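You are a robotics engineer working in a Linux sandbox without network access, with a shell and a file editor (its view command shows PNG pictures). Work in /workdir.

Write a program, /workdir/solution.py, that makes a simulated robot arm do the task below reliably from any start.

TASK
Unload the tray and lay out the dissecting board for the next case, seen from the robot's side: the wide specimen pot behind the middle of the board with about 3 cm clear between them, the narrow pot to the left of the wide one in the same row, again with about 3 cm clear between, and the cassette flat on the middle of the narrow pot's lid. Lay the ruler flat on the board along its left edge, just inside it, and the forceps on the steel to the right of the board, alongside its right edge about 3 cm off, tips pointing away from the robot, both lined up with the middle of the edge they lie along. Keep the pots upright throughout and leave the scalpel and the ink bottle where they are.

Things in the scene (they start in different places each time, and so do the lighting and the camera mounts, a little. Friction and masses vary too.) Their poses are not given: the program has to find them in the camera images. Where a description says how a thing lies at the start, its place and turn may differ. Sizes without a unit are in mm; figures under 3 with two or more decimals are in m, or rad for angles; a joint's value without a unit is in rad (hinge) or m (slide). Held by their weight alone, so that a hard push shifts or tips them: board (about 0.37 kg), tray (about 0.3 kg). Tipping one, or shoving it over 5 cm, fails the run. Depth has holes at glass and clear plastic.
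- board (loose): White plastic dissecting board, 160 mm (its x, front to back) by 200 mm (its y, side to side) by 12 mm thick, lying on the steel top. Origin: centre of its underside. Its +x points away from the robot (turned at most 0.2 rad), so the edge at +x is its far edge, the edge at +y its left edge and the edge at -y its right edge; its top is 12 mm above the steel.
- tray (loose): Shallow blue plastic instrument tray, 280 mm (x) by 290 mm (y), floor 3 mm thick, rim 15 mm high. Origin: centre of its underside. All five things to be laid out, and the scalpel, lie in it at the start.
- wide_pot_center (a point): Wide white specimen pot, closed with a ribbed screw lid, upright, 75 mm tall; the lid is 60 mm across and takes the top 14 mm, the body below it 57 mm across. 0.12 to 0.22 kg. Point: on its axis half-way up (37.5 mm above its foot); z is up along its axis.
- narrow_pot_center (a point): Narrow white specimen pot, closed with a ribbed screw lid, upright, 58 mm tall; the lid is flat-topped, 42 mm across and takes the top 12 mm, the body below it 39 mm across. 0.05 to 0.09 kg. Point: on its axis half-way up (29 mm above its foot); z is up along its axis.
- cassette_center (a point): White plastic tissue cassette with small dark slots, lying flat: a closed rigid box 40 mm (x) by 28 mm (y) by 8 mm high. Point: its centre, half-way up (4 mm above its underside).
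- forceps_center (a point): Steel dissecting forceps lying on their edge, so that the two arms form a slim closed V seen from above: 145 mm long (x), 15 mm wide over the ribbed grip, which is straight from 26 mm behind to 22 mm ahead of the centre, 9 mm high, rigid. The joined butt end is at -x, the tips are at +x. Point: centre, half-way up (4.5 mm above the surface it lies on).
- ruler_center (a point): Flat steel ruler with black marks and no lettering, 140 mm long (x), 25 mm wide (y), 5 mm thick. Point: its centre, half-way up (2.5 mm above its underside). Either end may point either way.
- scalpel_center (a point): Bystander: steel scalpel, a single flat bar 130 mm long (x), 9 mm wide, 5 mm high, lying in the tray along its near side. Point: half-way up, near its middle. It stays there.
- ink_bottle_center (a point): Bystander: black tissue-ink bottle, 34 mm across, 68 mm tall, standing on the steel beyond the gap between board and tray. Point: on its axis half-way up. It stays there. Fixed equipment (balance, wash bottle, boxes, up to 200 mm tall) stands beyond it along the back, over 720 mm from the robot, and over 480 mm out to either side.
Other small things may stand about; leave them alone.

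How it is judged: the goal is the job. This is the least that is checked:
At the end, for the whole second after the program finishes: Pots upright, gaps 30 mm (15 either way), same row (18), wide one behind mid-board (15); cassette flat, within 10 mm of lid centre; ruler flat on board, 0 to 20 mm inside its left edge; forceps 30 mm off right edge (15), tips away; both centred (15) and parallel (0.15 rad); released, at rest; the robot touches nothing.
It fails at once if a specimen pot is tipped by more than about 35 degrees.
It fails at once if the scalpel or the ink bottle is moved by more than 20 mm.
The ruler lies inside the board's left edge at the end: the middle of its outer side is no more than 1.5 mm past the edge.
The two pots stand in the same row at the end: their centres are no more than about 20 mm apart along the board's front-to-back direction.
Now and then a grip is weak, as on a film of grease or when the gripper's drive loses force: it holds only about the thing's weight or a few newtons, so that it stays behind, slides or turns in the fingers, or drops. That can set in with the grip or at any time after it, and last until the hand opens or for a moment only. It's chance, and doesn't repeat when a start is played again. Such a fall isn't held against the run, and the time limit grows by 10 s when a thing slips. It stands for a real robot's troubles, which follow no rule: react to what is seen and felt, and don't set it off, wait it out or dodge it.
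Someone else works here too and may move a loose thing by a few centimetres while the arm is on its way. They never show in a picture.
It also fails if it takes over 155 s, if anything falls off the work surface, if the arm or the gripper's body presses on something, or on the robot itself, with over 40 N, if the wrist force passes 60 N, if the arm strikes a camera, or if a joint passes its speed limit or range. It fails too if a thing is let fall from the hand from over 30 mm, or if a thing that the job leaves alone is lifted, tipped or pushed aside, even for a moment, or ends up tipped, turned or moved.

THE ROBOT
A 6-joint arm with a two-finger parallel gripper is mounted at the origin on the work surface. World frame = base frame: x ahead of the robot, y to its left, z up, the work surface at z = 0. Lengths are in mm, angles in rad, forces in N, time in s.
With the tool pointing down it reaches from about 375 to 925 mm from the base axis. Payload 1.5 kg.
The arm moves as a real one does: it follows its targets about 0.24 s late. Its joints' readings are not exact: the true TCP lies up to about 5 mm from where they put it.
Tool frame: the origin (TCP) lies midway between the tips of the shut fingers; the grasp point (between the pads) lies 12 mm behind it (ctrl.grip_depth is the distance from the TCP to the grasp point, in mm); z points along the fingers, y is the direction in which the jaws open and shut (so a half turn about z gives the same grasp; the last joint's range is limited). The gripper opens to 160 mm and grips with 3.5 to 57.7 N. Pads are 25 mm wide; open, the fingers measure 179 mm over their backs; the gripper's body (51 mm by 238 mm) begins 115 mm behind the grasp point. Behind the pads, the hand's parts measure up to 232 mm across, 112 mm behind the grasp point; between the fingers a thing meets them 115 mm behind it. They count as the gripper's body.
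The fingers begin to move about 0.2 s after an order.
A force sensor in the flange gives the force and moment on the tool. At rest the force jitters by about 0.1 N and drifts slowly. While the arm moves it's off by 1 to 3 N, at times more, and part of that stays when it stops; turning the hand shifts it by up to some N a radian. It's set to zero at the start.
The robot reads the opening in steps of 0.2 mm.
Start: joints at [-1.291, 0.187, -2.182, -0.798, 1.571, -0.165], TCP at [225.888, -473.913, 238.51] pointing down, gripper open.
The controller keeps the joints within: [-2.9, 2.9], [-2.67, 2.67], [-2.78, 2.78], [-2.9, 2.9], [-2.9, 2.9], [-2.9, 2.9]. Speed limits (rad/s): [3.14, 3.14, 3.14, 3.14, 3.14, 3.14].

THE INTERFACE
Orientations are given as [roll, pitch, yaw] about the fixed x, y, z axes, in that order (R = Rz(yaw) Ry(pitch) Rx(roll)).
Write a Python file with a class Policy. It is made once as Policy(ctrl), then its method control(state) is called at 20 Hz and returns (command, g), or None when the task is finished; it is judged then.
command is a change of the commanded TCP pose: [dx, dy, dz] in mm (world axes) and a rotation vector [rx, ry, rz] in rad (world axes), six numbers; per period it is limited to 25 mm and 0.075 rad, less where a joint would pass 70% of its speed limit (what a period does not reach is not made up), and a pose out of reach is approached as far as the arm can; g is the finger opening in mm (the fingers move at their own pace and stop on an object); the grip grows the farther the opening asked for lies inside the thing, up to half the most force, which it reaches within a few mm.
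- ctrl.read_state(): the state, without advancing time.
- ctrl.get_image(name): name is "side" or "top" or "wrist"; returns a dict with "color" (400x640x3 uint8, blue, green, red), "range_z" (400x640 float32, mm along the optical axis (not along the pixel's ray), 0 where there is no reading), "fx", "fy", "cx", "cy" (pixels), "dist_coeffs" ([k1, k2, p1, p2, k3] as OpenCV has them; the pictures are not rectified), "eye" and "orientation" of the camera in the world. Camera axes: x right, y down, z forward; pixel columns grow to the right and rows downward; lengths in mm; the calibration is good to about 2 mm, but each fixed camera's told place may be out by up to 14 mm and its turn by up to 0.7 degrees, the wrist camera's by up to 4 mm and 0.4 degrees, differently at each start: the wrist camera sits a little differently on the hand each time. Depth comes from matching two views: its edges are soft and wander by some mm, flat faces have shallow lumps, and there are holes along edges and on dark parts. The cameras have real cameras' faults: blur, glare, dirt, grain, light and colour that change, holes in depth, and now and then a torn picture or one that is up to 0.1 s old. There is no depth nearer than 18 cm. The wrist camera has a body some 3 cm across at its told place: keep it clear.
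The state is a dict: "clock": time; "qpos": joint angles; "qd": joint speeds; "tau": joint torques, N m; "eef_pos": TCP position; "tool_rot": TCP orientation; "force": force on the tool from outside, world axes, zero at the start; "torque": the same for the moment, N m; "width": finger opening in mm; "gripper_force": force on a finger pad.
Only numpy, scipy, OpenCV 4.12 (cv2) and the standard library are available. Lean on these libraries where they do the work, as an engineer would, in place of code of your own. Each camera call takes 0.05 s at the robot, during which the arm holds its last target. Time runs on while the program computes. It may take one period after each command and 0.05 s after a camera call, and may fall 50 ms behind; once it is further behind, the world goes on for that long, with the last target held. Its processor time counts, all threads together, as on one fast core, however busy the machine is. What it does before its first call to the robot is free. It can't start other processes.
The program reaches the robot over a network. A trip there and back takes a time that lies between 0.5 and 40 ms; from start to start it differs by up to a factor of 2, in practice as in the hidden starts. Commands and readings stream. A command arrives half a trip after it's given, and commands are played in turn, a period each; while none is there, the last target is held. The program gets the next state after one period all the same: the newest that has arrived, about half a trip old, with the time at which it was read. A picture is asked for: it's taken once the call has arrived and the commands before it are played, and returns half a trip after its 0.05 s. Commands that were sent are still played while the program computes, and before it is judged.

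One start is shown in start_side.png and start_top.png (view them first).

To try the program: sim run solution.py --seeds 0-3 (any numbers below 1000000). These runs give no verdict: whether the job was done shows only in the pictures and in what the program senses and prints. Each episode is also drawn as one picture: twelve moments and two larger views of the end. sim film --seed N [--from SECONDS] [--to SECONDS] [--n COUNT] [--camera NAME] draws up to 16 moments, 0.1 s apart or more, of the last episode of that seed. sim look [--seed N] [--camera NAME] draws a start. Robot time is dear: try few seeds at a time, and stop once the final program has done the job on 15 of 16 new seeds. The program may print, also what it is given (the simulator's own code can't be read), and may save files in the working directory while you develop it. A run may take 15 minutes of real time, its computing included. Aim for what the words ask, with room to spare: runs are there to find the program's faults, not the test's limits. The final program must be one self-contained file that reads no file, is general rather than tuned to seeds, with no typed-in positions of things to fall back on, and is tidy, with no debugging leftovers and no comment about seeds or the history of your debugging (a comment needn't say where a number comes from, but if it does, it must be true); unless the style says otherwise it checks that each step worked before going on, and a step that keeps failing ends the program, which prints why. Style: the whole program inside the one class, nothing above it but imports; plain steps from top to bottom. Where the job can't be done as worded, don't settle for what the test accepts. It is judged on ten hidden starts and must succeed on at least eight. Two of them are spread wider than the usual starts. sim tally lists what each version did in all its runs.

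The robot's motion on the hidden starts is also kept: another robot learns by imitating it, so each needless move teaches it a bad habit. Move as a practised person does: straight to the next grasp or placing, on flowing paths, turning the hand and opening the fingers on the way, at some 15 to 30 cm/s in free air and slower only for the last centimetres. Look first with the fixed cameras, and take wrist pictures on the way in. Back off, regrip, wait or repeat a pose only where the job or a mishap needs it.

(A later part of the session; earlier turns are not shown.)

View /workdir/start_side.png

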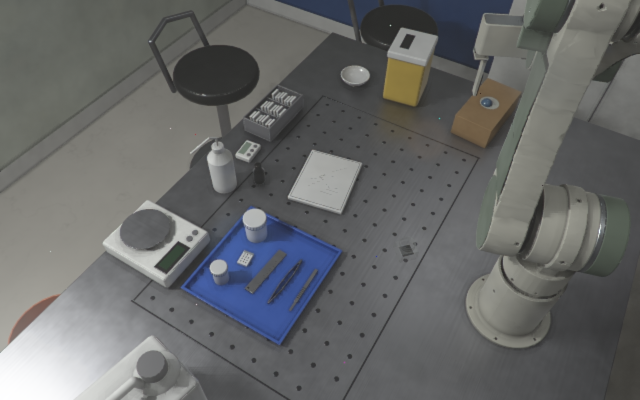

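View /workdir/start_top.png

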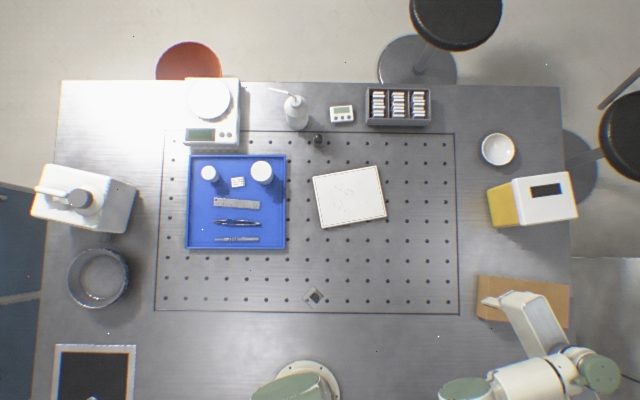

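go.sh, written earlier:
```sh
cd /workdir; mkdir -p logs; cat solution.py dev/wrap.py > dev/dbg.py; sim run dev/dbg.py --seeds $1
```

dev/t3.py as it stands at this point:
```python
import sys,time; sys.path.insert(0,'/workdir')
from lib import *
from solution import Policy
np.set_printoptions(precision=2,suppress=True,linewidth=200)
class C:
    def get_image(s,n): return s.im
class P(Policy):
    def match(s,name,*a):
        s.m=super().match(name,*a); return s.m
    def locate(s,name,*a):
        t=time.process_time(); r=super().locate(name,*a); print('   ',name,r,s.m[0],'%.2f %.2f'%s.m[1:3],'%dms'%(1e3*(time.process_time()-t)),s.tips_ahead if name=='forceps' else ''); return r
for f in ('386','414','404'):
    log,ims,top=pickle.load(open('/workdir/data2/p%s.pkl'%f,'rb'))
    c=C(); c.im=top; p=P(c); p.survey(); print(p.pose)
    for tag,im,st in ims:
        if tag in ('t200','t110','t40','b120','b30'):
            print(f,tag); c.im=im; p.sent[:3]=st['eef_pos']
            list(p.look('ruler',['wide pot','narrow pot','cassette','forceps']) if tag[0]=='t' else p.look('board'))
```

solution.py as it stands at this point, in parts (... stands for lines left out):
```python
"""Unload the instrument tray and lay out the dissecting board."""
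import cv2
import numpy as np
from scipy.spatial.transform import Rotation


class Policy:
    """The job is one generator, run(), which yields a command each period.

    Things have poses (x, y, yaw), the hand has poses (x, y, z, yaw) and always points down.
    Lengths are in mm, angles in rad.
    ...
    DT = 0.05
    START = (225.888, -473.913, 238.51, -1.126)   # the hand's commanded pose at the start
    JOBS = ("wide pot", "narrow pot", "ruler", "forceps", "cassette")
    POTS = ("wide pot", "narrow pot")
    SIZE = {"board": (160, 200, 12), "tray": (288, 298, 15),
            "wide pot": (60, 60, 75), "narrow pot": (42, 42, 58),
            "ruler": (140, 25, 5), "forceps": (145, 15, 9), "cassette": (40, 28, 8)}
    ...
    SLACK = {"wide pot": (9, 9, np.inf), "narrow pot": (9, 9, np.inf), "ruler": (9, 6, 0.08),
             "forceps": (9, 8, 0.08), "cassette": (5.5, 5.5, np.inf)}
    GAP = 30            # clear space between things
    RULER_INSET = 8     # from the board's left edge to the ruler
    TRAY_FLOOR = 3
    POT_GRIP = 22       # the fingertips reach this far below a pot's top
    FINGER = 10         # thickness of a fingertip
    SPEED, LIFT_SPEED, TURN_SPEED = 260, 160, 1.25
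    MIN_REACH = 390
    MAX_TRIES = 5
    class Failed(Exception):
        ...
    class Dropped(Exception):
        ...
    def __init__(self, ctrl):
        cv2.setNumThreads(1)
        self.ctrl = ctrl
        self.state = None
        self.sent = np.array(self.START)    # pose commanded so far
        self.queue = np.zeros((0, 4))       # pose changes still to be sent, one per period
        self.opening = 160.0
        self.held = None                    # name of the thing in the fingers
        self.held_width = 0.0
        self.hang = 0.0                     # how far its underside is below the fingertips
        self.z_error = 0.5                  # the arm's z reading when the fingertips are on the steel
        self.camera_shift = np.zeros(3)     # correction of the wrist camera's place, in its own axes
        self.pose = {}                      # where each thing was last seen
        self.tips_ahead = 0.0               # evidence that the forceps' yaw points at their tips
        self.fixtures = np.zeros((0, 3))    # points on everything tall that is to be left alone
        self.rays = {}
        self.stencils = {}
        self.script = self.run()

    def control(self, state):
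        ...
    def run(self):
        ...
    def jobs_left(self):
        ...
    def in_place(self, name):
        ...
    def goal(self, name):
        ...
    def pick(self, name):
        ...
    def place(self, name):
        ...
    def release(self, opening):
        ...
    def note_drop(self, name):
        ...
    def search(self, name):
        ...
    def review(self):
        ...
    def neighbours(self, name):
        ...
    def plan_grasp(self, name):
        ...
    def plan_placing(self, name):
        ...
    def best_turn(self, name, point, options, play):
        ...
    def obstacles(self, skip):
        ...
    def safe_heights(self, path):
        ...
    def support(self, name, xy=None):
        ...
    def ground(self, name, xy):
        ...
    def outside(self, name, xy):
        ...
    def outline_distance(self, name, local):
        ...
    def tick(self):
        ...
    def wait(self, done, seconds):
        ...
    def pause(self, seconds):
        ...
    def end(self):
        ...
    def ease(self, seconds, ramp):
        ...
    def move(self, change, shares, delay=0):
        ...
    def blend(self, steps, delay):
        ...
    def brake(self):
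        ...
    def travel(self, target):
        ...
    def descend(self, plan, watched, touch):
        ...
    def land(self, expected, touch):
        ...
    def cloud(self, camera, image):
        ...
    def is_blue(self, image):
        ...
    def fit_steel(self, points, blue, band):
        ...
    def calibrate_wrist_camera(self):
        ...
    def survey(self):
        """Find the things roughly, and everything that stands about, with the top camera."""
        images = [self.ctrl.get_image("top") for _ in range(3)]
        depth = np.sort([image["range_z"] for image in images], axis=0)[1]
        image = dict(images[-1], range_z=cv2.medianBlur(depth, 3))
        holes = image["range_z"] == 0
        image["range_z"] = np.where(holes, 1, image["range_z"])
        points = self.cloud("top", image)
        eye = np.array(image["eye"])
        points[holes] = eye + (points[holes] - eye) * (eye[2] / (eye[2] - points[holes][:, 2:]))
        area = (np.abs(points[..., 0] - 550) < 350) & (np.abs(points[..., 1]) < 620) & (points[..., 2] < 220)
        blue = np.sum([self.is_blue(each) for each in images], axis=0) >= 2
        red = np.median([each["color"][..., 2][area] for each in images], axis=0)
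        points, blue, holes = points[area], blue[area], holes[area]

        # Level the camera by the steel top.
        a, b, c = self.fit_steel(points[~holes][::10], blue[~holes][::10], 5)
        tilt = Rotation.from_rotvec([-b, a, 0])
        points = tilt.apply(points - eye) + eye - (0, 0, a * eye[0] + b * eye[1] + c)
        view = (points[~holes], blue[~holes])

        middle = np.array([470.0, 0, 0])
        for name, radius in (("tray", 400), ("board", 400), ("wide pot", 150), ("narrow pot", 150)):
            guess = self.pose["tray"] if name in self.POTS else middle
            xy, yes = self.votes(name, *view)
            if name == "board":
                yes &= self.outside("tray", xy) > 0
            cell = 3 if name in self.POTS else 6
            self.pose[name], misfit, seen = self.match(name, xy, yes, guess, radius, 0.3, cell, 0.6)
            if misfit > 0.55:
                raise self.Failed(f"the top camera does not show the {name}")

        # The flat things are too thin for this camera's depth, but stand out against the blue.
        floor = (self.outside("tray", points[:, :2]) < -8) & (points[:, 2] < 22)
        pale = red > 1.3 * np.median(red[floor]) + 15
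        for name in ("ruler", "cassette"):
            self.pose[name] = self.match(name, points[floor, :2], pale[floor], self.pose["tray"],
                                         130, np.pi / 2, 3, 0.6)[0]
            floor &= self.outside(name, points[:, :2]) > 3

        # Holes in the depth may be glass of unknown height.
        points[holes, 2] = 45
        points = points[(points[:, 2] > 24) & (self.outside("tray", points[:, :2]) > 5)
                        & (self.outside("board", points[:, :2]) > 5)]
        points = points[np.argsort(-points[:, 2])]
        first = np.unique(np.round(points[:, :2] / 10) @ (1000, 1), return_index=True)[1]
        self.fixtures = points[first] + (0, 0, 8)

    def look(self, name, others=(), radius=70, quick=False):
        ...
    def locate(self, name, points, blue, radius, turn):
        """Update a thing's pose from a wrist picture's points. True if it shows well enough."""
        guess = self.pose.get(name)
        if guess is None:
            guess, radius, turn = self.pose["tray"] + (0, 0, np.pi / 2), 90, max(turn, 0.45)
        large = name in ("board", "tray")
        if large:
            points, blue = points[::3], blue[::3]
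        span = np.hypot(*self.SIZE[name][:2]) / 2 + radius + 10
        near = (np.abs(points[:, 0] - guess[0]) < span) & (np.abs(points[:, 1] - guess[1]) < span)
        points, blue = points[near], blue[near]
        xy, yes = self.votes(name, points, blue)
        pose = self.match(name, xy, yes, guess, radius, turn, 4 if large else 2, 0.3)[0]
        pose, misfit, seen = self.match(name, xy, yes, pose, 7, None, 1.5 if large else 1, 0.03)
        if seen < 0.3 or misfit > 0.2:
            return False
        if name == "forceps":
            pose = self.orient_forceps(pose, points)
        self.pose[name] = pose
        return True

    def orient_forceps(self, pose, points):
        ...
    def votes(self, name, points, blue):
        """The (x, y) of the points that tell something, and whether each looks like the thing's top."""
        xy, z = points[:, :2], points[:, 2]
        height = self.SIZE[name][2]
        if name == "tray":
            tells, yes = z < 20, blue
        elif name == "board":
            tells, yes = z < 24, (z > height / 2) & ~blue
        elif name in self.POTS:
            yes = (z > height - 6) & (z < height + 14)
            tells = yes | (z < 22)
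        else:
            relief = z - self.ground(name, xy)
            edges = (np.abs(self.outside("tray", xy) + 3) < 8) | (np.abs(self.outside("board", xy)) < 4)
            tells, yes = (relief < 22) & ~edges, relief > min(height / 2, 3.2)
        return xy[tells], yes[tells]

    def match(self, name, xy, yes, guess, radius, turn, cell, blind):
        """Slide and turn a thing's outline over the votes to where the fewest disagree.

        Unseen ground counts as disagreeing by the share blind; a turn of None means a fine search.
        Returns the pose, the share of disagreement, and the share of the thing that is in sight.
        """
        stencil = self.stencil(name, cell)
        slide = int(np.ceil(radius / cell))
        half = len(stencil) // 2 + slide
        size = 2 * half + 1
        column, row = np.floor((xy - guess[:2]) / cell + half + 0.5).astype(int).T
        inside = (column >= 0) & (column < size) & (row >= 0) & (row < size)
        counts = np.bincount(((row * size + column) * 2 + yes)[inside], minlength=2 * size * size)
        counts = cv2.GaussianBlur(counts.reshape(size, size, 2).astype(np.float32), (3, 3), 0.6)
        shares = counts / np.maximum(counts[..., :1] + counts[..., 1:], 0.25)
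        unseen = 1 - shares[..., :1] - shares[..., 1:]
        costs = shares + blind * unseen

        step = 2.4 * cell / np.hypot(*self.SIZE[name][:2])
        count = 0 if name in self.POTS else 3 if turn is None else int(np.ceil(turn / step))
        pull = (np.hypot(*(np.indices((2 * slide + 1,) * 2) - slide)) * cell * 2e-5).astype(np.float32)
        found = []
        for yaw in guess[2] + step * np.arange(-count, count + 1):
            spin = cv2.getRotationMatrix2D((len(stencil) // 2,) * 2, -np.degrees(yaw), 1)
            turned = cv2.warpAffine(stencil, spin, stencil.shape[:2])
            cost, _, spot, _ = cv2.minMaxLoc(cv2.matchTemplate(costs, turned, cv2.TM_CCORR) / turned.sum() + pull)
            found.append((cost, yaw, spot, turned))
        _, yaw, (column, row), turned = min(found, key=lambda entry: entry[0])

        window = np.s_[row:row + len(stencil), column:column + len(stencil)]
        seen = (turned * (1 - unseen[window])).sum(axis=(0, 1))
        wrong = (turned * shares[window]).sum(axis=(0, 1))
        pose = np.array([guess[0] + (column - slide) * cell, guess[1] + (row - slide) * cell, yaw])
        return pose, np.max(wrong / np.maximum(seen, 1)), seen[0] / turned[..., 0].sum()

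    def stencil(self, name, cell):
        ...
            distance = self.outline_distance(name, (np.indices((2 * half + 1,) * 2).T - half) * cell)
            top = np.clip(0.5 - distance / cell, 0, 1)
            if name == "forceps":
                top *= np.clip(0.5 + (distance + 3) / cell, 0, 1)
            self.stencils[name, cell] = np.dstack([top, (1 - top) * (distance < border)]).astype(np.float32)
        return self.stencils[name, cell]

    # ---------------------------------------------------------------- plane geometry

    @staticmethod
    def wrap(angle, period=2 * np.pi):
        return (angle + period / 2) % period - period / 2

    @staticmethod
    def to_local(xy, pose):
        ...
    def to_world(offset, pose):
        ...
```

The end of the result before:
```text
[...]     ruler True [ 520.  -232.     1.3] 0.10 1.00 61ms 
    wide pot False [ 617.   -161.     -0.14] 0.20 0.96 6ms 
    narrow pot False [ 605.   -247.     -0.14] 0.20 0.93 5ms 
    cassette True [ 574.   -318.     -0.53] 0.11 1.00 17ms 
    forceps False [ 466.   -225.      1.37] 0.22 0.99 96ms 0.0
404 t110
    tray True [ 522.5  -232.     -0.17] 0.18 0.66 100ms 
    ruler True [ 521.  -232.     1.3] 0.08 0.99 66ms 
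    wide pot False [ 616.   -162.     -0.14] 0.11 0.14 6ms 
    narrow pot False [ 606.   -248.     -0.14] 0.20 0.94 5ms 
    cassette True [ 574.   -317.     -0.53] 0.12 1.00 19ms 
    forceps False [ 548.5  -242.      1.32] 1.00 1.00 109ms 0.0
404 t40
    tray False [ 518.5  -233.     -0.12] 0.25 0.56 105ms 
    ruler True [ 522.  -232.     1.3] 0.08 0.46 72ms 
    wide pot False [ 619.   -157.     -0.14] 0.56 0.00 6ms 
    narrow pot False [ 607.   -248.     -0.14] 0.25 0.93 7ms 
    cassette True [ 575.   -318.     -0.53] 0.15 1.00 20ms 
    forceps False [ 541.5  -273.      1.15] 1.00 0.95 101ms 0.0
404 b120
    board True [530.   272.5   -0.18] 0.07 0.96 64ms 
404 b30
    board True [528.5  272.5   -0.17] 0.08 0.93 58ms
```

```bash
cd /workdir; python3 - <<'E'
s=open('solution.py').read()
a=s.index("    def match(self"); b=s.index("    # ---------------------------------------------------------------- plane geometry")
s=s[:a]+'''    def tally(self, xy, yes, pose, half, cell):
        """Grid of the shares of (no, yes) votes about a pose, in its axes. Both are 0 where nothing shows."""
        column, row = np.floor(self.to_local(xy, pose) / cell + half + 0.5).astype(int).T
        columns, rows = 2 * half + 1
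        inside = (column >= 0) & (column < columns) & (row >= 0) & (row < rows)
        counts = np.bincount(((row * columns + column) * 2 + yes)[inside], minlength=2 * rows * columns)
        counts = cv2.GaussianBlur(counts.reshape(rows, columns, 2).astype(np.float32), (3, 3), 0.5)
        return counts / np.maximum(counts[..., :1] + counts[..., 1:], 0.15)

    def scan(self, name, xy, yes, guess, radius, turn, cell, blind):
        """Slide and turn a thing's outline over the votes to where the fewest disagree.

        What is out of sight counts as disagreeing by the share blind.
        """
        half, local = self.grid(name, 3 * cell, cell)
        top = self.cover(name, local, cell / 4)
        stencil = np.dstack([top, (1 - top) * (self.outline_distance(name, local) < 3 * cell)]).astype(np.float32)
        slide = int(radius / cell)
        middle = int(np.hypot(*half)) + slide
        shares = self.tally(xy, yes, guess, np.array([middle, middle]), cell)
        costs = shares + blind * (1 - shares[..., :1] - shares[..., 1:])
        pull = np.hypot(*(np.indices((2 * slide + 1,) * 2) - slide)) * cell * 5e-5
        step = 3 * cell / np.hypot(*self.SIZE[name][:2])
        count = 0 if name in self.POTS else round(turn / step)
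        found = []
        for angle in step * np.arange(-count, count + 1):
            spin = cv2.getRotationMatrix2D((middle, middle), np.degrees(angle), 1)
            spin[:, 2] += half + slide - middle
            turned = cv2.warpAffine(costs, spin, (2 * (half + slide) + 1).tolist(), borderValue=(blind, blind))
            cost, _, spot, _ = cv2.minMaxLoc(cv2.matchTemplate(turned, stencil, cv2.TM_CCORR) / stencil.sum() + pull)
            found.append((cost, angle, spot))
        _, angle, spot = min(found)
        return self.to_world((np.array(spot) - slide) * cell, guess + (0, 0, angle))

    def refine(self, name, xy, yes, guess, cell):
        """Fit a thing's outline closely. Returns the pose, the share that disagrees and the share in sight."""
        half, local = self.grid(name, 7 * cell, cell)
        shares = self.tally(xy, yes, guess, half, cell)
        known = shares.sum(axis=2) > 0.99
        near = known & (np.abs(self.outline_distance(name, local)) < 6 * cell)
        cells, values = local[near], shares[near, 1]
        scale = np.array([1, 1, 0 if name in self.POTS else 2 / self.SIZE[name][0]])

        def residuals(shift):
            return np.append(self.cover(name, self.to_local(cells, shift * scale), 0.6 * cell) - values, 0.05 * shift)

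        shift = least_squares(residuals, np.zeros(3), method="lm", xtol=0.02, ftol=1e-3, max_nfev=40).x * scale
        local = self.to_local(local, shift)
        cover = self.cover(name, local, 0.5 * cell)
        top, free = cover > 0.8, (cover < 0.04) & (self.outline_distance(name, local) < 6 * cell)
        misfit = max(shares[top, 0].sum() / max(known[top].sum(), 1), shares[free, 1].sum() / max(known[free].sum(), 1))
        return self.to_world(shift[:2], guess) + (0, 0, shift[2]), misfit, known[top].mean()

    def grid(self, name, border, cell):
        """Cells over a thing and a border: their count each way from the middle, and their (x, y)."""
        half = np.ceil((np.array(self.SIZE[name][:2]) / 2 + border) / cell).astype(int)
        return half, (np.indices(2 * half + 1).T - half) * float(cell)

    def cover(self, name, local, softness):
        """1 on a thing's top and 0 off it, with soft edges. The forceps are open between their arms."""
        distance = self.outline_distance(name, local)
        if name == "forceps":
            distance = np.maximum(distance, -distance - 3.4)
        return expit(-distance / softness)

'''+s[b:]
s=s.replace("from scipy.spatial.transform import Rotation\n","from scipy.optimize import least_squares\nfrom scipy.spatial.transform import Rotation\nfrom scipy.special import expit\n")
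s=s.replace("        self.stencils = {}\n","")
s=s.replace('''        pose = self.match(name, xy, yes, guess, radius, turn, 4 if large else 2, 0.3)[0]
        pose, misfit, seen = self.match(name, xy, yes, pose, 7, None, 1.5 if large else 1, 0.03)
        if seen < 0.3 or misfit > 0.2:''','''        pose = self.scan(name, xy, yes, guess, radius, turn, 6 if large else 2.5, 0.3)
        pose, misfit, seen = self.refine(name, xy, yes, pose, 2.5 if large else 1)
        if seen < 0.3 or misfit > (0.35 if name == "forceps" else 0.2):''')
s=s.replace("points[::3], blue[::3]","points[::5], blue[::5]")
s=s.replace('''            xy, yes = self.votes(name, *view)
            if name == "board":
                yes &= self.outside("tray", xy) > 0
            cell = 3 if name in self.POTS else 6
            self.pose[name], misfit, seen = self.match(name, xy, yes, guess, radius, 0.3, cell, 0.6)
            if misfit > 0.55:''','''            xy, yes = (points[:, :2], blue) if name == "tray" else self.votes(name, *view)
            if name == "board":
                yes &= self.outside("tray", xy) > 0
            rough = self.scan(name, xy, yes, guess, radius, 0.3, 4 if name in self.POTS else 10, 0.6)
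            self.pose[name], misfit, seen = self.refine(name, xy, yes, rough, 3)
            if misfit > 0.5 or seen < 0.3:''')
s=s.replace('''self.match(name, points[floor, :2], pale[floor], self.pose["tray"],
                                         130, np.pi / 2, 3, 0.6)[0]''','''self.scan(name, points[floor, :2], pale[floor], self.pose["tray"], 140, np.pi / 2, 4, 0.6)''')
s=s.replace("tells, yes = z < 20, blue","yes = z > self.TRAY_FLOOR / 2\n            tells = blue | ~yes")
s=s.replace("relief > min(height / 2, 3.2)",'relief > (height - 2.5 if name == "cassette" else 2.7)')
open('solution.py','w').write(s)
E
sed -i 's/def match/def refine/; s/super().match/super().refine/' dev/t1.py dev/t3.py dev/wrap.py; sed -i '/^    $/,$d' dev/t1.py; python3 dev/t1.py | cut -c1-170; python3 dev/t3.py
```

View /workdir/pics/a.png

```text
0 [ 3.69 -1.19 -0.26] 0.03 0.39 ['tray 0.14/0.99', 'boar 0.01/1.00', 'wide 0.00/0.93', 'narr 0.03/0.91'] 1271 [ 402.23 -298.15    0.2 ] [439.51 327.25  -0.03]
1 [ 0.02 -1.83 -0.4 ] 0.03 0.39 ['tray 0.16/0.99', 'boar 0.01/1.00', 'wide 0.00/0.96', 'narr 0.00/0.98'] 1196 [451.14 128.87  -0.21] [ 438.48 -281.54    0.06]
2 [0.84 0.99 0.22] 0.03 0.39 ['tray 0.21/0.99', 'boar 0.01/1.00', 'wide 0.00/0.94', 'narr 0.02/0.92'] 1229 [ 366.42 -289.33    0.03] [385.23 288.59  -0.1 ]
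3 [ 0.36 -1.75 -0.39] 0.03 0.39 ['tray 0.16/0.99', 'boar 0.01/1.00', 'wide 0.00/0.96', 'narr 0.00/0.87'] 1181 [516.65 282.94  -0.17] [ 525.63 -239.2    -0.14]
4 [0.77 1.47 0.32] 0.04 0.41 ['tray 0.16/0.99', 'boar 0.01/1.00', 'wide 0.00/0.85', 'narr 0.00/0.93'] 1235 [573.94 187.32  -0.17] [ 567.86 -123.17   -0.11]
5 [0.05 3.09 0.68] 0.04 0.42 ['tray 0.13/0.99', 'boar 0.01/1.00', 'wide 0.01/0.88', 'narr 0.01/0.75'] 1277 [ 388.14 -236.73   -0.11] [371.76 305.32  -0.15]
6 [-0.22  0.04  0.01] 0.05 0.40 ['tray 0.16/1.00', 'boar 0.01/1.00', 'wide 0.01/0.88', 'narr 0.00/0.83'] 1252 [473.44 140.13  -0.04] [ 463.79 -224.09   -0.05]
7 [1.66 0.69 0.15] 0.04 0.39 ['tray 0.15/0.99', 'boar 0.01/1.00', 'wide 0.01/0.99', 'narr 0.00/0.95'] 1246 [ 403.06 -174.08   -0.1 ] [459.64 225.35   0.1 ]
8 [-0.74  0.86  0.19] 0.03 0.39 ['tray 0.20/0.99', 'boar 0.01/1.00', 'wide 0.00/0.95', 'narr 0.02/0.82'] 1209 [ 530.68 -289.44    0.1 ] [526.99 281.28   0.12]
9 [ 2.02 -0.31 -0.07] 0.04 0.41 ['tray 0.18/0.99', 'boar 0.01/1.00', 'wide 0.00/0.88', 'narr 0.03/0.83'] 1321 [450.11 238.94   0.12] [ 458.91 -278.38   -0.05]
10 [ 3.5  -1.51 -0.33] 0.05 0.44 ['tray 0.13/0.99', 'boar 0.01/1.00', 'wide 0.00/0.99', 'narr 0.00/0.69'] 1246 [524.72 236.84  -0.17] [ 532.03 -152.41    0.1 ]
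11 [-0.36 -2.39 -0.53] 0.05 0.42 ['tray 0.20/0.98', 'boar 0.01/1.00', 'wide 0.02/0.87', 'narr 0.01/0.85'] 1329 [380.34 266.31  -0.18] [ 351.62 -309.25   -0.1 ]
12 [1.38 1.95 0.43] 0.05 0.44 ['tray 0.16/0.99', 'boar 0.01/1.00', 'wide 0.00/0.81', 'narr 0.02/0.76'] 1243 [ 512.92 -159.18   -0.11] [486.78 239.03  -0.12]
13 [-1.06  0.42  0.09] 0.04 0.42 ['tray 0.24/0.99', 'boar 0.01/1.00', 'wide 0.00/0.91', 'narr 0.07/0.63'] 1171 [544.76 -98.    -0.1 ] [531.76 242.52  -0.15]
14 [-0.06 -1.03 -0.23] 0.04 0.42 ['tray 0.18/0.99', 'boar 0.01/1.00', 'wide 0.01/0.92', 'narr 0.00/0.80'] 1266 [ 571.17 -236.99    0.15] [533.28 289.15   0.08]
15 [4.59 0.98 0.22] 0.05 0.41 ['tray 0.15/0.99', 'boar 0.01/1.00', 'wide 0.00/0.96', 'narr 0.00/0.80'] 1245 [540.45 312.65  -0.18] [ 532.53 -247.98   -0.04]
{'tray': array([438.87, 327.32,  -0.03]), 'board': array([ 401.47, -296.96,    0.2 ]), 'wide pot': array([529.48, 393.1 ,  -0.03]), 'narrow pot': array([508.82, 309.68,  -0.03]), 'ruler': array([382.73, 327.95,   1.49]), 'cassette': array([520.26, 240.8 ,  -0.03])}
386 t200
    tray True [454.41 319.43  -0.04] 0.19 0.80 17ms 
    ruler True [395.99 322.95   1.43] 0.03 0.98 23ms 
    wide pot False [544.62 384.09  -0.03] 0.21 0.95 6ms 
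    narrow pot True [521.88 298.53  -0.03] 0.06 0.95 6ms 
    cassette True [530.   230.     0.14] 0.03 1.00 10ms 
    forceps True [450.86 322.75   1.68] 0.12 0.99 42ms 1.852571
386 t110
    tray True [452.09 317.19  -0.03] 0.05 0.65 20ms 
    ruler True [396.1  322.12   1.43] 0.01 0.64 28ms 
    wide pot False [531.64 376.02  -0.03] 0.00 0.00 6ms 
    narrow pot True [522.05 298.9   -0.03] 0.12 0.97 8ms 
    cassette True [530.02 230.04   0.12] 0.03 1.00 11ms 
    forceps True [451.21 320.14   1.67] 0.08 0.96 25ms 4.755095
386 t40
    tray True [451.8  311.32  -0.06] 0.02 0.52 18ms 
    ruler True [396.19 322.41   1.43] 0.00 0.64 30ms 
    wide pot False [546.81 390.31  -0.03] 0.00 0.00 5ms 
    narrow pot False [523.09 298.86  -0.03] 0.24 0.94 7ms 
    cassette True [530.5  229.85   0.12] 0.01 1.00 12ms 
    forceps True [451.4  319.41   1.67] 0.04 0.54 26ms 6.9430327
386 b120
    board True [ 404.95 -301.91    0.16] 0.01 0.79 13ms 
386 b30
    board True [ 406.25 -303.04    0.17] 0.00 0.48 14ms 
{'tray': array([ 438.62, -281.52,    0.06]), 'board': array([451.04, 128.6 ,  -0.21]), 'wide pot': array([ 483.43, -182.91,    0.06]), 'narrow pot': array([ 507.32, -356.69,    0.06]), 'ruler': array([ 377.66, -276.21,   -1.46]), 'cassette': array([ 515.09, -262.12,    1.29])}
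414 t200
    tray True [ 432.67 -280.37    0.05] 0.04 0.76 21ms 
    ruler True [ 371.31 -278.59   -1.46] 0.02 0.98 26ms 
    wide pot True [ 479.98 -182.94    0.06] 0.19 0.82 9ms 
    narrow pot True [ 502.88 -355.15    0.06] 0.06 0.97 6ms 
    cassette True [ 506.28 -265.34    1.26] 0.05 0.92 11ms 
    forceps True [ 428.06 -279.94    1.67] 0.20 0.99 49ms 3.7147708
414 t110
    tray True [ 430.9  -281.58    0.06] 0.03 0.60 18ms 
    ruler True [ 371.09 -279.17   -1.45] 0.01 0.73 28ms 
    wide pot False [ 482.18 -184.21    0.06] 0.29 0.53 8ms 
    narrow pot True [ 504.34 -356.3     0.06] 0.11 0.75 7ms 
    cassette True [ 506.32 -265.      1.32] 0.02 0.60 9ms 
    forceps True [ 427.72 -280.5     1.67] 0.12 0.75 22ms 5.3728366
414 t40
    tray True [ 431.41 -287.44    0.05] 0.02 0.54 17ms 
    ruler True [ 371.06 -280.18   -1.46] 0.01 0.52 31ms 
    wide pot False [ 465.06 -228.02    0.06] 0.00 0.00 6ms 
    narrow pot False [ 547.07 -362.34    0.06] 0.00 0.00 8ms 
    cassette True [ 506.32 -265.9     1.3 ] 0.01 0.99 10ms 
    forceps False [ 407.23 -327.72    1.67] 1.00 1.00 23ms 5.3728366
414 b120
    board True [439.04 126.57  -0.2 ] 0.01 0.86 14ms 
414 b30
    board True [439.65 124.84  -0.2 ] 0.00 0.70 13ms 
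{'tray': array([ 525.59, -239.04,   -0.14]), 'board': array([517.04, 281.97,  -0.16]), 'wide pot': array([ 619.95, -168.06,   -0.14]), 'narrow pot': array([ 608.49, -251.2 ,   -0.14]), 'ruler': array([ 522.82, -234.11,    1.3 ]), 'cassette': array([ 581.2 , -319.01,   -0.63])}
404 t200
    tray True [ 521.23 -236.66   -0.15] 0.06 0.67 17ms 
    ruler True [ 520.   -232.27    1.3 ] 0.02 1.00 25ms 
    wide pot True [ 616.98 -161.3    -0.14] 0.10 0.96 7ms 
    narrow pot True [ 604.74 -247.79   -0.14] 0.08 0.96 7ms 
    cassette True [ 573.71 -317.83   -0.57] 0.04 1.00 10ms 
    forceps False [ 552.66 -244.94    1.31] 1.00 1.00 42ms 0.0
404 t110
    tray True [ 521.08 -236.13   -0.14] 0.03 0.58 16ms 
    ruler True [ 520.76 -232.15    1.3 ] 0.01 0.98 25ms 
    wide pot False [ 616.56 -161.62   -0.14] 0.06 0.13 5ms 
    narrow pot True [ 605.12 -248.19   -0.14] 0.10 0.98 7ms 
    cassette True [ 573.76 -317.3    -0.53] 0.02 1.00 11ms 
    forceps False [ 547.77 -263.41    1.33] 1.00 1.00 44ms 0.0
404 t40
    tray True [ 520.2  -237.55   -0.15] 0.08 0.48 17ms 
    ruler True [ 521.06 -232.38    1.31] 0.05 0.47 28ms 
    wide pot False [ 620.41 -154.07   -0.14] 0.00 0.00 4ms 
    narrow pot True [ 606.56 -248.04   -0.14] 0.19 0.95 7ms 
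    cassette True [ 574.28 -317.86   -0.55] 0.01 1.00 13ms 
    forceps False [ 545.18 -283.19    1.12] 1.00 1.00 42ms 0.0
404 b120
    board True [529.27 271.99  -0.18] 0.00 0.97 12ms 
404 b30
    board True [529.24 272.37  -0.18] 0.00 0.94 11ms
```

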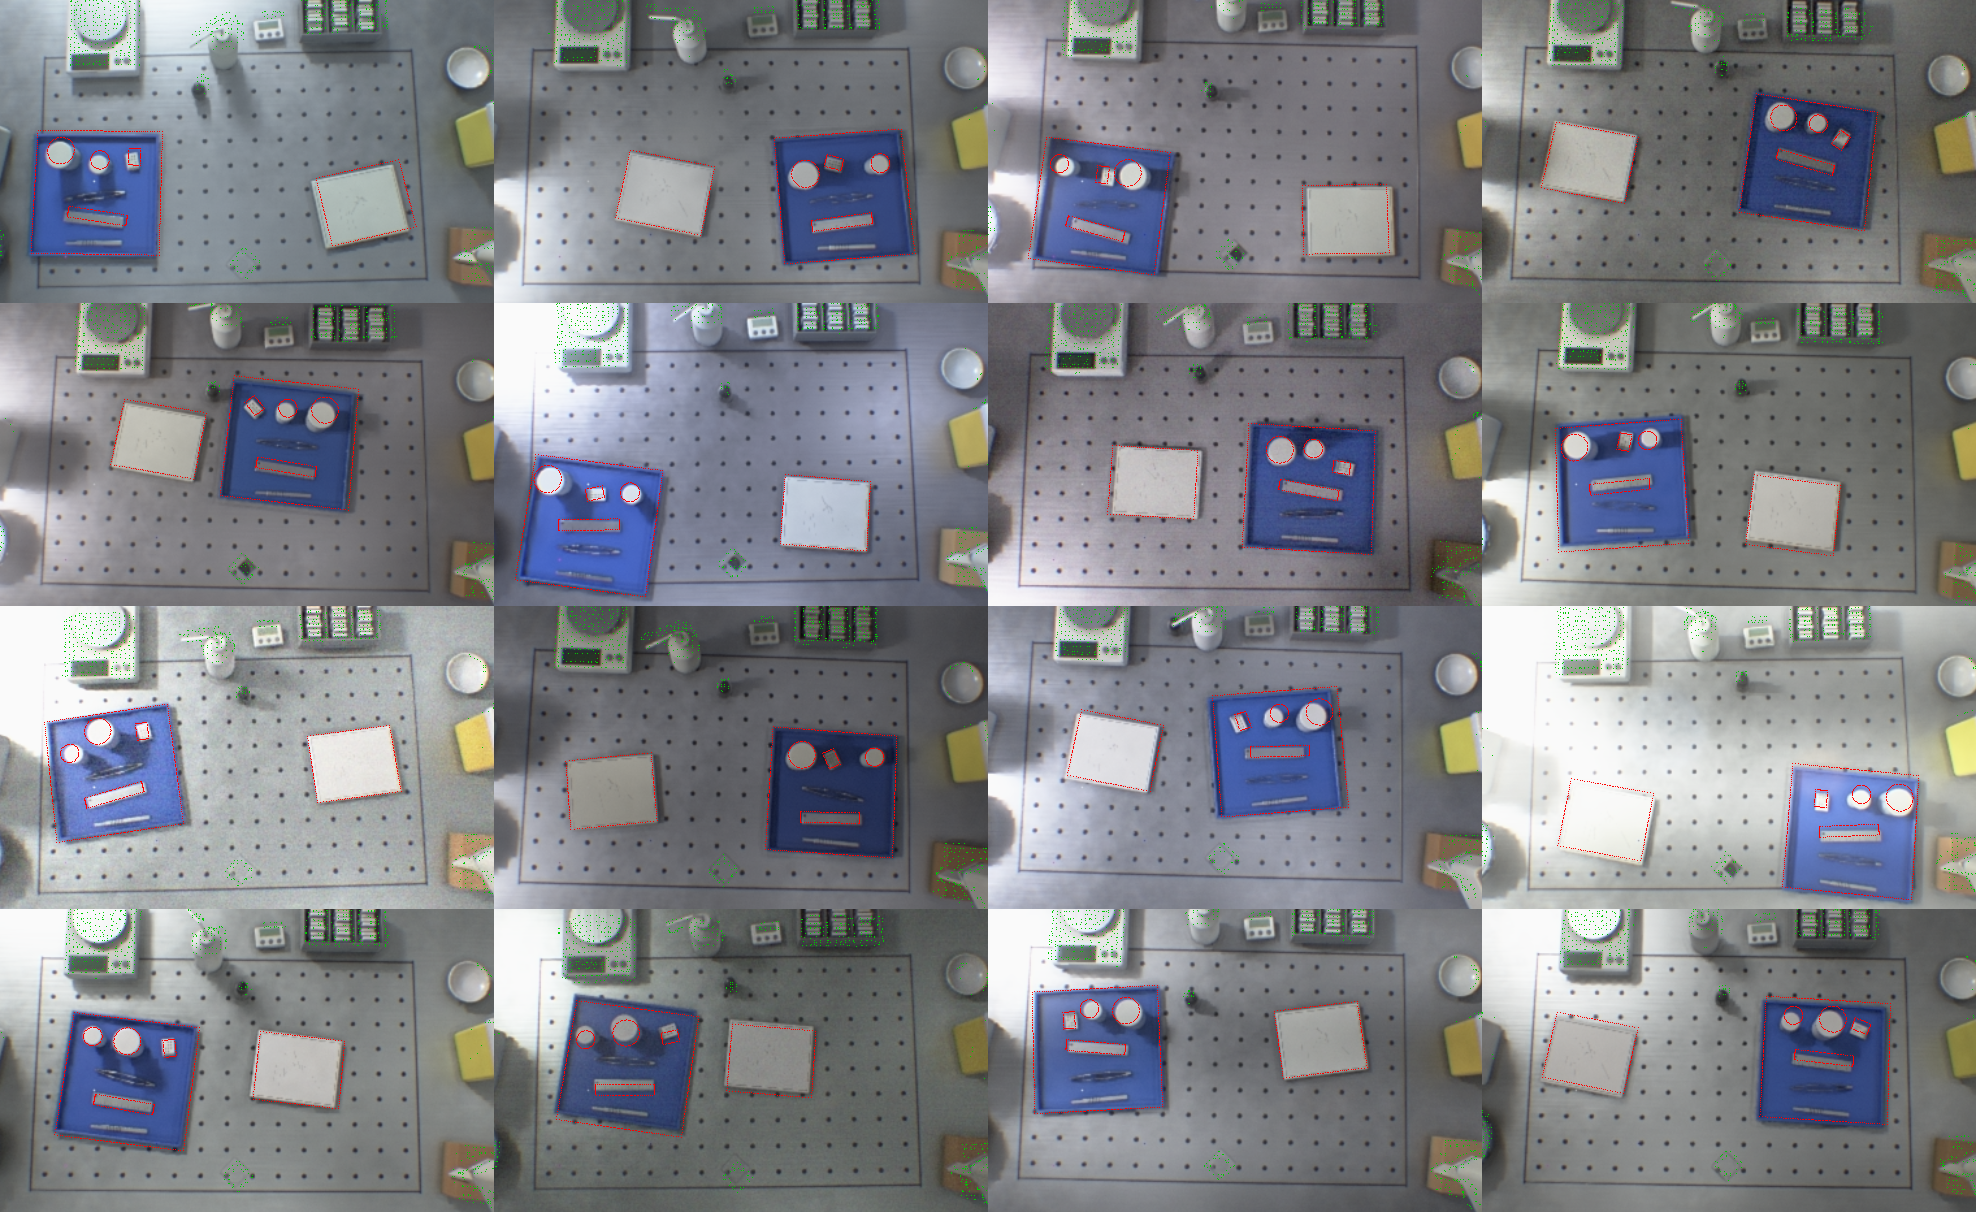

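```bash
cd /workdir; python3 - <<'E'
s=open('solution.py').read()
s=s.replace('''        stencil = np.dstack([top, (1 - top) * (self.outline_distance(name, local) < 3 * cell)]).astype(np.float32)
''','''        free = (1 - top) * (self.outline_distance(name, local) < 3 * cell)
        stencil = np.dstack([top * max(free.sum() / top.sum(), 1), free]).astype(np.float32)
''')
s=s.replace('''misfit > (0.35 if name == "forceps" else 0.2)''','''misfit > (0.35 if name in ("forceps", *self.POTS) else 0.22)''')
open('solution.py','w').write(s)
E
python3 dev/t3.py | grep -E "forceps|^[0-9]"; sh dev/go.sh 0-1; cat logs/*.txt
```

```text
386 t200
    forceps True [450.86 322.75   1.68] 0.12 0.99 36ms 1.852571
386 t110
    forceps True [451.21 320.14   1.67] 0.08 0.96 19ms 4.755095
386 t40
    forceps True [451.4  319.36   1.67] 0.05 0.54 26ms 6.9430327
386 b120
386 b30
414 t200
    forceps True [ 428.06 -279.94    1.67] 0.20 0.99 36ms 3.7147708
414 t110
    forceps True [ 427.75 -280.69    1.67] 0.12 0.74 20ms 5.3909135
414 t40
    forceps True [ 427.37 -279.79    1.66] 0.06 0.73 21ms 7.6355157
414 b120
414 b30
404 t200
    forceps True [ 465.83 -225.87    1.37] 0.08 0.99 41ms 2.3360653
404 t110
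    forceps True [ 465.2  -228.42    1.37] 0.03 0.59 20ms 3.7334795
404 t40
    forceps True [ 466.3  -228.77    1.36] 0.05 0.45 27ms 5.6811705
404 b120
404 b30
seed 0: ran (42.09 s, 1.12 s of it while the program computed)
  peaks (forces smoothed over 0.04 s; joint_speed as a share of its limit): {'wrist_N': 10.63, 'joint_speed': 0.52}
  printed:
    Stopped: cannot find the forceps
    final {'wide pot': [2.3, -1.7], 'narrow pot': [2.6, 0.8], 'ruler': ([-0.3, -1.9], 0.0), 'forceps': ([2.4, -2.5], 0.01), 'cassette': [-3.5, -453.8]} tips 8.8
    key 4145_11916 looks 29 searches 2 picks 4 aborts 0
seed 1: ran (55.72 s, 0.38 s of it while the program computed)
  peaks (forces smoothed over 0.04 s; joint_speed as a share of its limit): {'wrist_N': 10.63, 'joint_speed': 0.31}
  printed:
    The board is laid out.
    final {'wide pot': [0.8, -1.5], 'narrow pot': [2.8, 0.9], 'ruler': ([1.0, -2.7], -0.01), 'forceps': ([0.5, -1.4], 0.02), 'cassette': [-1.3, -1.3]} tips 7.9
    key 3862_12070 looks 31 searches 1 picks 5 aborts 0
seed 0 drawn, picture: /workdir/pics/film_23_0.png
seed 1 drawn, picture: /workdir/pics/film_23_1.png
2 run
  0.00 pick wide pot
  4.48    #4 tray no [448.41 316.45  -0.02] d [  8.71 -10.69   0.01] mis 0.25 seen 0.64 18ms 
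  4.48    #4 wide pot OK [537.34 382.48  -0.03] d [  7.   -11.91   0.  ] mis 0.06 seen 0.99 7ms 
  4.48    #4 narrow pot no [514.88 297.12  -0.03] d [  5.45 -11.91   0.  ] mis 0.41 seen 1.00 8ms 
  4.48    #4 ruler OK [391.12 322.42   1.43] d [ 7.97 -6.01  0.02] mis 0.02 seen 0.99 19ms 
  4.48    #4 forceps OK [445.34 317.95   1.67] d [445.34 317.95   1.67] mis 0.06 seen 0.85 39ms tips 1.8
  4.48    #4 cassette OK [524.99 229.37   0.16] d [  7.7  -11.53   0.18] mis 0.01 seen 1.00 7ms 
  4.82    #5 wide pot OK [536.87 382.18  -0.03] d [-0.47 -0.29  0.  ] mis 0.05 seen 1.00 3ms 
  5.70 landed dz 2.6 [-0.    0.11 -0.19] zerr 0.5 plane 0.8
  6.10 picked True w 59.527 F 28.9 hang 53.0 [536.87 382.18  56.5   -1.13] [0.22 0.12 0.55]
  9.65    #6 board OK [ 404.93 -305.36    0.18] d [ 2.36 -6.44 -0.01] mis 0.01 seen 0.90 11ms 
  9.93    #7 board OK [ 405.38 -305.01    0.17] d [ 0.44  0.35 -0.01] mis 0.01 seen 0.81 7ms 
 10.86 landed dz 0.3 [-0.3   1.17  2.42] zerr 0.5 plane 0.4
 11.71    #8 wide pot OK [ 544.87 -281.85    0.44] d [ 1.49 -0.41  0.  ] mis 0.06 seen 1.00 11ms 
 11.71 pick narrow pot
 14.53    #9 tray OK [450.9  316.    -0.04] d [ 11.2  -11.14  -0.01] mis 0.11 seen 0.54 19ms 
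 14.53    #9 narrow pot OK [515.28 299.    -0.03] d [  5.85 -10.03   0.  ] mis 0.10 seen 0.98 7ms 
 14.53    #9 ruler OK [391.69 321.29   1.43] d [ 0.57 -1.13  0.  ] mis 0.01 seen 0.55 19ms 
 14.53    #9 forceps no [446.32 318.14   1.66] d [ 0.98  0.2  -0.  ] mis 0.04 seen 0.30 20ms tips 1.8
 14.53    #9 cassette OK [525.57 229.29   0.14] d [ 0.59 -0.08 -0.01] mis 0.02 seen 1.00 11ms 
 14.81    #10 narrow pot OK [515.36 298.17  -0.03] d [ 0.08 -0.83  0.  ] mis 0.05 seen 1.00 11ms 
 15.68 landed dz 2.3 [-0.12  0.61 -0.34] zerr 0.5 plane 0.5
 16.08 picked True w 41.211 F 28.9 hang 36.0 [515.36 298.17  39.5   -1.13] [0.14 0.07 0.49]
 18.73    #11 board OK [ 405.44 -303.24    0.17] d [0.06 1.77 0.  ] mis 0.01 seen 0.91 11ms 
 18.73    #11 wide pot no [ 543.99 -281.5     0.44] d [-0.88  0.34  0.  ] mis 0.00 seen 0.25 12ms 
 19.01    #12 board OK [ 405.51 -304.08    0.17] d [ 0.07 -0.85  0.  ] mis 0.01 seen 0.96 11ms 
 19.94 landed dz 0.3 [-0.81  0.57  3.53] zerr 0.5 plane 0.2
 20.79    #13 narrow pot OK [ 532.99 -202.54    0.44] d [ 2.04 -0.49  0.  ] mis 0.04 seen 0.99 7ms 
 20.79 pick ruler
 23.37    #14 tray OK [448.24 316.06  -0.04] d [-2.67  0.06  0.  ] mis 0.02 seen 0.54 19ms 
 23.37    #14 ruler OK [392.71 321.23   1.43] d [ 1.02 -0.07  0.  ] mis 0.00 seen 0.46 27ms 
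 23.37    #14 forceps OK [448.2  318.09   1.67] d [2.86 0.14 0.  ] mis 0.05 seen 0.48 23ms tips 3.8
 23.37    #14 cassette OK [526.67 228.81   0.14] d [ 1.1  -0.48 -0.  ] mis 0.01 seen 1.00 11ms 
 23.65    #15 ruler OK [392.19 320.9    1.43] d [-0.52 -0.33 -0.  ] mis 0.01 seen 0.63 27ms 
 24.82 landed dz 0.1 [-3.65 -1.33  4.25] zerr 0.6 plane -0.2
 25.23 picked True w 24.582 F 28.9 hang 0.6 [392.19 320.9    4.15  -1.71] [ 0.28  0.26 -0.54]
 27.98    #16 board OK [ 407.1  -308.32    0.17] d [ 1.59 -4.23  0.  ] mis 0.02 seen 0.73 11ms 
 28.25    #17 board OK [ 406.35 -306.82    0.16] d [-0.75  1.5  -0.01] mis 0.01 seen 0.62 11ms 
 29.53 landed dz -0.9 [-5.67  2.55  2.66] zerr 0.6 plane -0.5
 30.38    #18 board OK [ 406.8  -307.55    0.16] d [ 0.45 -0.74 -0.  ] mis 0.00 seen 0.70 7ms 
 30.38    #18 ruler OK [ 394.59 -229.96    0.16] d [ 1.22 -1.57  0.  ] mis 0.01 seen 0.61 27ms 
 30.38 pick forceps
 34.61    #19 tray OK [453.76 321.84  -0.02] d [5.53 5.78 0.02] mis 0.11 seen 0.65 19ms 
 34.61    #19 forceps OK [446.98 321.36   1.67] d [-1.22  3.27  0.  ] mis 0.06 seen 0.66 31ms tips 3.8
 34.61    #19 cassette OK [526.47 229.21   0.14] d [-0.2  0.4  0. ] mis 0.02 seen 0.66 11ms 
 34.89    #20 forceps OK [447.1  321.18   1.68] d [ 0.12 -0.18  0.  ] mis 0.07 seen 0.60 23ms tips 3.7
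 36.02 landed dz 0.3 [-4.98  5.67  4.02] zerr 0.9 plane 0.0
 36.42 picked True w 14.701 F 28.8 hang 0.6 [447.1  321.18   4.46   1.68] [ 0.37  0.22 -0.54]
 40.07    #21 board OK [ 406.8  -302.04    0.18] d [0.   5.51 0.01] mis 0.00 seen 0.85 7ms 
 40.34    #22 board OK [ 407.21 -304.54    0.16] d [ 0.41 -2.5  -0.01] mis 0.01 seen 0.86 10ms 
 41.42 landed dz 3.6 [0.48 5.36 4.  ] zerr 0.9 plane 0.5
 42.27    #23 board OK [ 408.42 -306.03    0.17] d [ 1.21 -1.49  0.  ] mis 0.00 seen 0.65 11ms 
 42.27    #23 forceps no [ 361.38 -463.9     0.02] d [-68.21 -24.7   -0.15] mis 0.28 seen 0.01 38ms tips 3.7
 42.27    #23 forceps no [ 361.38 -463.9     0.02] d [-68.21 -24.7   -0.15] mis 0.28 seen 0.01 99ms tips 3.7
 42.27 search forceps
 43.32    #24 board OK [ 407.07 -304.67    0.16] d [-1.35  1.37 -0.01] mis 0.00 seen 0.81 11ms 
 43.32    #24 forceps OK [ 427.27 -440.63    0.17] d [-2.32 -1.44  0.01] mis 0.11 seen 1.00 35ms tips 7.0
 43.32 pick cassette
 46.40    #25 tray OK [453.2  317.9   -0.04] d [-0.56 -3.94 -0.02] mis 0.01 seen 0.41 19ms 
 46.40    #25 cassette OK [526.86 230.7    0.13] d [ 0.39  1.49 -0.01] mis 0.01 seen 1.00 11ms 
 46.67    #26 cassette OK [526.81 230.45   0.13] d [-0.04 -0.26 -0.01] mis 0.01 seen 0.98 11ms 
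 47.86 landed dz 0.2 [0.04 4.24 4.2 ] zerr 1.1 plane 0.2
 48.26 picked True w 27.715 F 28.9 hang 0.6 [526.81 230.45   4.67   0.13] [ 0.39  0.38 -0.55]
 50.56    #27 narrow pot OK [ 530.32 -204.64    0.44] d [-2.67 -2.09  0.  ] mis 0.07 seen 0.48 8ms 
 50.83    #28 narrow pot no [ 532.46 -203.75    0.44] d [2.14 0.88 0.  ] mis 0.14 seen 0.28 8ms 
 52.11 landed dz -0.4 [0.36 4.53 4.11] zerr 1.1 plane 0.4
 52.96    #29 cassette OK [ 531.28 -203.55    0.15] d [0.96 1.09 0.02] mis 0.02 seen 0.88 16ms 
 54.24    #30 board OK [ 405.92 -305.55    0.17] d [-1.15 -0.89  0.01] mis 0.00 seen 0.97 11ms 
 54.24    #30 wide pot OK [ 544.93 -283.25    0.44] d [ 0.06 -1.4   0.  ] mis 0.00 seen 1.00 7ms 
 54.24    #30 narrow pot OK [ 533.9  -202.01    0.44] d [3.58 2.63 0.  ] mis 0.11 seen 0.95 7ms 
 54.24    #30 ruler OK [ 393.9  -229.65    0.16] d [-0.68  0.3  -0.  ] mis 0.02 seen 0.98 22ms 
 54.24    #30 forceps OK [ 429.65 -441.44    0.19] d [ 2.37 -0.81  0.02] mis 0.06 seen 0.60 23ms tips 7.9
 54.24    #30 cassette OK [ 532.78 -203.47    0.13] d [ 1.51  0.08 -0.02] mis 0.04 seen 0.99 11ms 
  0.00 pick wide pot
  2.34    #4 tray OK [ 430.29 -283.42    0.05] d [-8.13 -1.64 -0.01] mis 0.09 seen 0.65 14ms 
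  2.34    #4 wide pot OK [ 477.54 -184.2     0.06] d [-7.53  1.22  0.  ] mis 0.15 seen 0.93 7ms 
  2.34    #4 narrow pot OK [ 501.48 -356.53    0.06] d [-6.44 -1.13  0.  ] mis 0.13 seen 0.34 7ms 
  2.34    #4 ruler OK [ 371.31 -280.53   -1.46] d [-6.15 -4.    0.  ] mis 0.02 seen 1.00 19ms 
  2.34    #4 forceps OK [ 426.71 -280.68    1.66] d [ 426.71 -280.68    1.66] mis 0.05 seen 1.00 42ms tips 2.8
  2.34    #4 cassette OK [ 506.45 -266.52    1.29] d [-8.42 -4.21 -0.  ] mis 0.01 seen 0.97 11ms 
  2.67    #5 wide pot OK [ 477.47 -184.28    0.06] d [-0.07 -0.09  0.  ] mis 0.13 seen 0.85 8ms 
  3.55 landed dz 2.6 [-0.16  0.1  -0.37] zerr 0.5 plane 1.2
  3.95 picked True w 59.527 F 28.9 hang 53.0 [ 477.47 -184.28   56.5    -1.13] [ 0.15 -0.38  0.56]
  5.85    #6 board OK [441.96 126.84  -0.2 ] d [-9.26 -2.62  0.  ] mis 0.01 seen 0.37 11ms 
  6.12    #7 board OK [441.98 127.09  -0.21] d [ 0.01  0.25 -0.01] mis 0.01 seen 0.43 11ms 
  6.90 landed dz 1.0 [-1.81  0.21  3.95] zerr 0.5 plane 1.4
  7.75    #8 wide pot OK [581.46  98.22   0.44] d [2.5  0.05 0.  ] mis 0.07 seen 0.89 8ms 
  7.75 pick narrow pot
 10.03    #9 tray OK [ 431.59 -281.19    0.06] d [1.3  2.23 0.01] mis 0.06 seen 0.41 15ms 
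 10.03    #9 narrow pot OK [ 501.26 -354.85    0.06] d [-0.22  1.69  0.  ] mis 0.05 seen 0.80 8ms 
 10.03    #9 ruler OK [ 370.87 -280.17   -1.44] d [-0.45  0.37  0.01] mis 0.01 seen 0.34 15ms 
 10.03    #9 forceps no [ 466.63 -251.96    1.66] d [39.92 28.72 -0.  ] mis 0.01 seen 0.00 15ms tips 2.8
 10.03    #9 cassette OK [ 506.51 -265.92    1.29] d [0.06 0.6  0.  ] mis 0.03 seen 0.94 11ms 
 10.30    #10 narrow pot OK [ 501.26 -354.55    0.06] d [-0.   0.3  0. ] mis 0.07 seen 0.96 12ms 
 11.18 landed dz 2.2 [-0.8  -0.06 -0.75] zerr 0.5 plane 1.6
 11.57 picked True w 41.211 F 28.9 hang 36.0 [ 501.26 -354.55   39.5    -1.13] [ 0.08 -0.2   0.5 ]
 14.28    #11 board OK [441.34 127.45  -0.2 ] d [-0.63  0.36  0.  ] mis 0.02 seen 0.82 12ms 
 14.28    #11 wide pot OK [581.6   96.91   0.44] d [ 0.14 -1.31  0.  ] mis 0.03 seen 0.96 8ms 
 14.55    #12 board OK [441.1  126.91  -0.21] d [-0.24 -0.54 -0.  ] mis 0.01 seen 0.87 11ms 
 15.97 landed dz 0.5 [-1.52  0.72  3.11] zerr 0.5 plane 1.7
 16.82    #13 narrow pot OK [600.75 176.46   0.44] d [2.4 0.3 0. ] mis 0.06 seen 0.93 12ms 
 16.82 pick ruler
 19.30    #14 tray OK [ 431.04 -281.16    0.06] d [-0.54  0.03  0.  ] mis 0.02 seen 0.61 19ms 
 19.30    #14 ruler OK [ 371.25 -281.44   -1.46] d [ 0.39 -1.27 -0.02] mis 0.01 seen 0.67 27ms 
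 19.30    #14 forceps OK [ 428.19 -282.84    1.66] d [ 1.48 -2.16 -0.  ] mis 0.04 seen 0.69 27ms tips 5.0
 19.30    #14 cassette OK [ 506.81 -267.97    1.32] d [ 0.3  -2.05  0.03] mis 0.01 seen 0.69 11ms 
 19.62    #15 ruler OK [ 371.48 -281.39   -1.46] d [ 0.22  0.04 -0.  ] mis 0.01 seen 0.67 18ms 
 20.85 landed dz -0.3 [0.78 0.77 4.63] zerr 0.2 plane 0.5
 21.25 picked True w 24.582 F 28.9 hang 0.6 [ 371.48 -281.39    3.82   -1.46] [ 0.29 -0.16 -0.54]
 23.75    #16 board OK [441.53 126.16  -0.2 ] d [ 0.43 -0.76  0.01] mis 0.00 seen 0.71 11ms 
 24.02    #17 board OK [441.07 125.16  -0.2 ] d [-0.46 -0.99 -0.  ] mis 0.00 seen 0.76 11ms 
 25.20 landed dz -0.2 [-6.77 -1.48  3.57] zerr 0.2 plane 0.8
 26.05    #18 board OK [442.17 125.94  -0.21] d [ 1.1   0.77 -0.  ] mis 0.01 seen 0.84 11ms 
 26.05    #18 ruler OK [457.97 203.42  -0.2 ] d [0.75 0.42 0.  ] mis 0.00 seen 0.62 35ms 
 26.05 pick forceps
 28.43    #19 tray OK [ 433.06 -279.21    0.06] d [2.02 1.94 0.  ] mis 0.02 seen 0.58 19ms 
 28.43    #19 forceps no [ 472.62 -337.18    1.85] d [ 44.43 -54.34   0.19] mis 0.05 seen 0.00 27ms tips 5.0
 28.43    #19 forceps no [ 472.62 -337.18    1.85] d [ 44.43 -54.34   0.19] mis 0.05 seen 0.00 81ms tips 5.0
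 28.43    #19 cassette OK [ 505.38 -267.17    1.29] d [-1.42  0.81 -0.03] mis 0.01 seen 0.86 12ms 
 28.43 search forceps
 29.50    #20 tray OK [ 432.03 -281.65    0.06] d [-1.04 -2.44 -0.  ] mis 0.05 seen 0.85 15ms 
 29.50    #20 forceps OK [ 426.04 -282.7     1.66] d [-2.15  0.15  0.  ] mis 0.09 seen 1.00 35ms tips 8.6
 30.27    #21 tray OK [ 432.63 -278.41    0.06] d [ 0.6   3.25 -0.  ] mis 0.04 seen 0.65 19ms 
 30.27    #21 forceps OK [ 425.99 -279.52    1.66] d [-0.05  3.17 -0.  ] mis 0.10 seen 0.63 27ms tips 8.7
 30.27    #21 cassette OK [ 505.41 -267.24    1.3 ] d [ 0.03 -0.07  0.01] mis 0.03 seen 0.88 7ms 
 30.55    #22 forceps OK [ 426.21 -279.43    1.67] d [0.22 0.09 0.01] mis 0.07 seen 0.61 23ms tips 8.8
 31.62 landed dz 0.3 [-5.77 -8.51  3.51] zerr 0.6 plane 0.9
 32.02 picked True w 14.701 F 28.7 hang 0.6 [ 426.21 -279.43    4.17    1.67] [ 0.43 -0.05 -0.42]
 34.12    #23 board OK [442.61 124.68  -0.19] d [ 0.43 -1.26  0.02] mis 0.00 seen 0.73 12ms 
 34.40    #24 board OK [443.   124.73  -0.19] d [ 0.4   0.06 -0.  ] mis 0.00 seen 0.71 14ms 
 35.83 landed dz -1.4 [-6.04 -0.9   4.45] zerr 0.6 plane 0.0
 36.67    #25 board OK [443.1  124.84  -0.2 ] d [ 0.1   0.11 -0.01] mis 0.00 seen 0.62 12ms 
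 36.67    #25 forceps no [352.5  -18.32   0.03] d [-64.28  -9.1    0.22] mis 0.31 seen 0.04 31ms tips 8.8
 36.67    #25 forceps no [352.5  -18.32   0.03] d [-64.28  -9.1    0.22] mis 0.31 seen 0.04 96ms tips 8.8
 36.67 search forceps
 37.79    #26 board OK [443.51 126.2   -0.2 ] d [ 0.41  1.36 -0.  ] mis 0.00 seen 0.76 9ms 
 37.79    #26 forceps no [305.84 -67.02  -0.14] d [-110.94  -57.8     0.05] mis 0.00 seen 0.00 37ms tips 8.8
 37.79    #26 forceps no [305.84 -67.02  -0.14] d [-110.94  -57.8     0.05] mis 0.00 seen 0.00 110ms tips 8.8
 38.98    #27 board OK [443.29 126.14  -0.21] d [-0.22 -0.06 -0.01] mis 0.00 seen 0.80 7ms 
 38.98    #27 forceps no [283.11 -60.87  -0.14] d [-133.66  -51.65    0.05] mis 0.00 seen 0.00 39ms tips 8.8
 38.98    #27 forceps no [283.11 -60.87  -0.14] d [-133.66  -51.65    0.05] mis 0.00 seen 0.00 201ms tips 8.8
 40.33    #28 board OK [442.55 127.38  -0.2 ] d [-0.74  1.24  0.  ] mis 0.00 seen 0.82 11ms 
 40.33    #28 forceps no [253.11 -51.3   -0.19] d [-163.67  -42.08   -0.  ] mis 0.01 seen 0.00 71ms tips 8.8
 40.33    #28 forceps no [253.11 -51.3   -0.19] d [-163.67  -42.08   -0.  ] mis 0.01 seen 0.00 340ms tips 8.8
```

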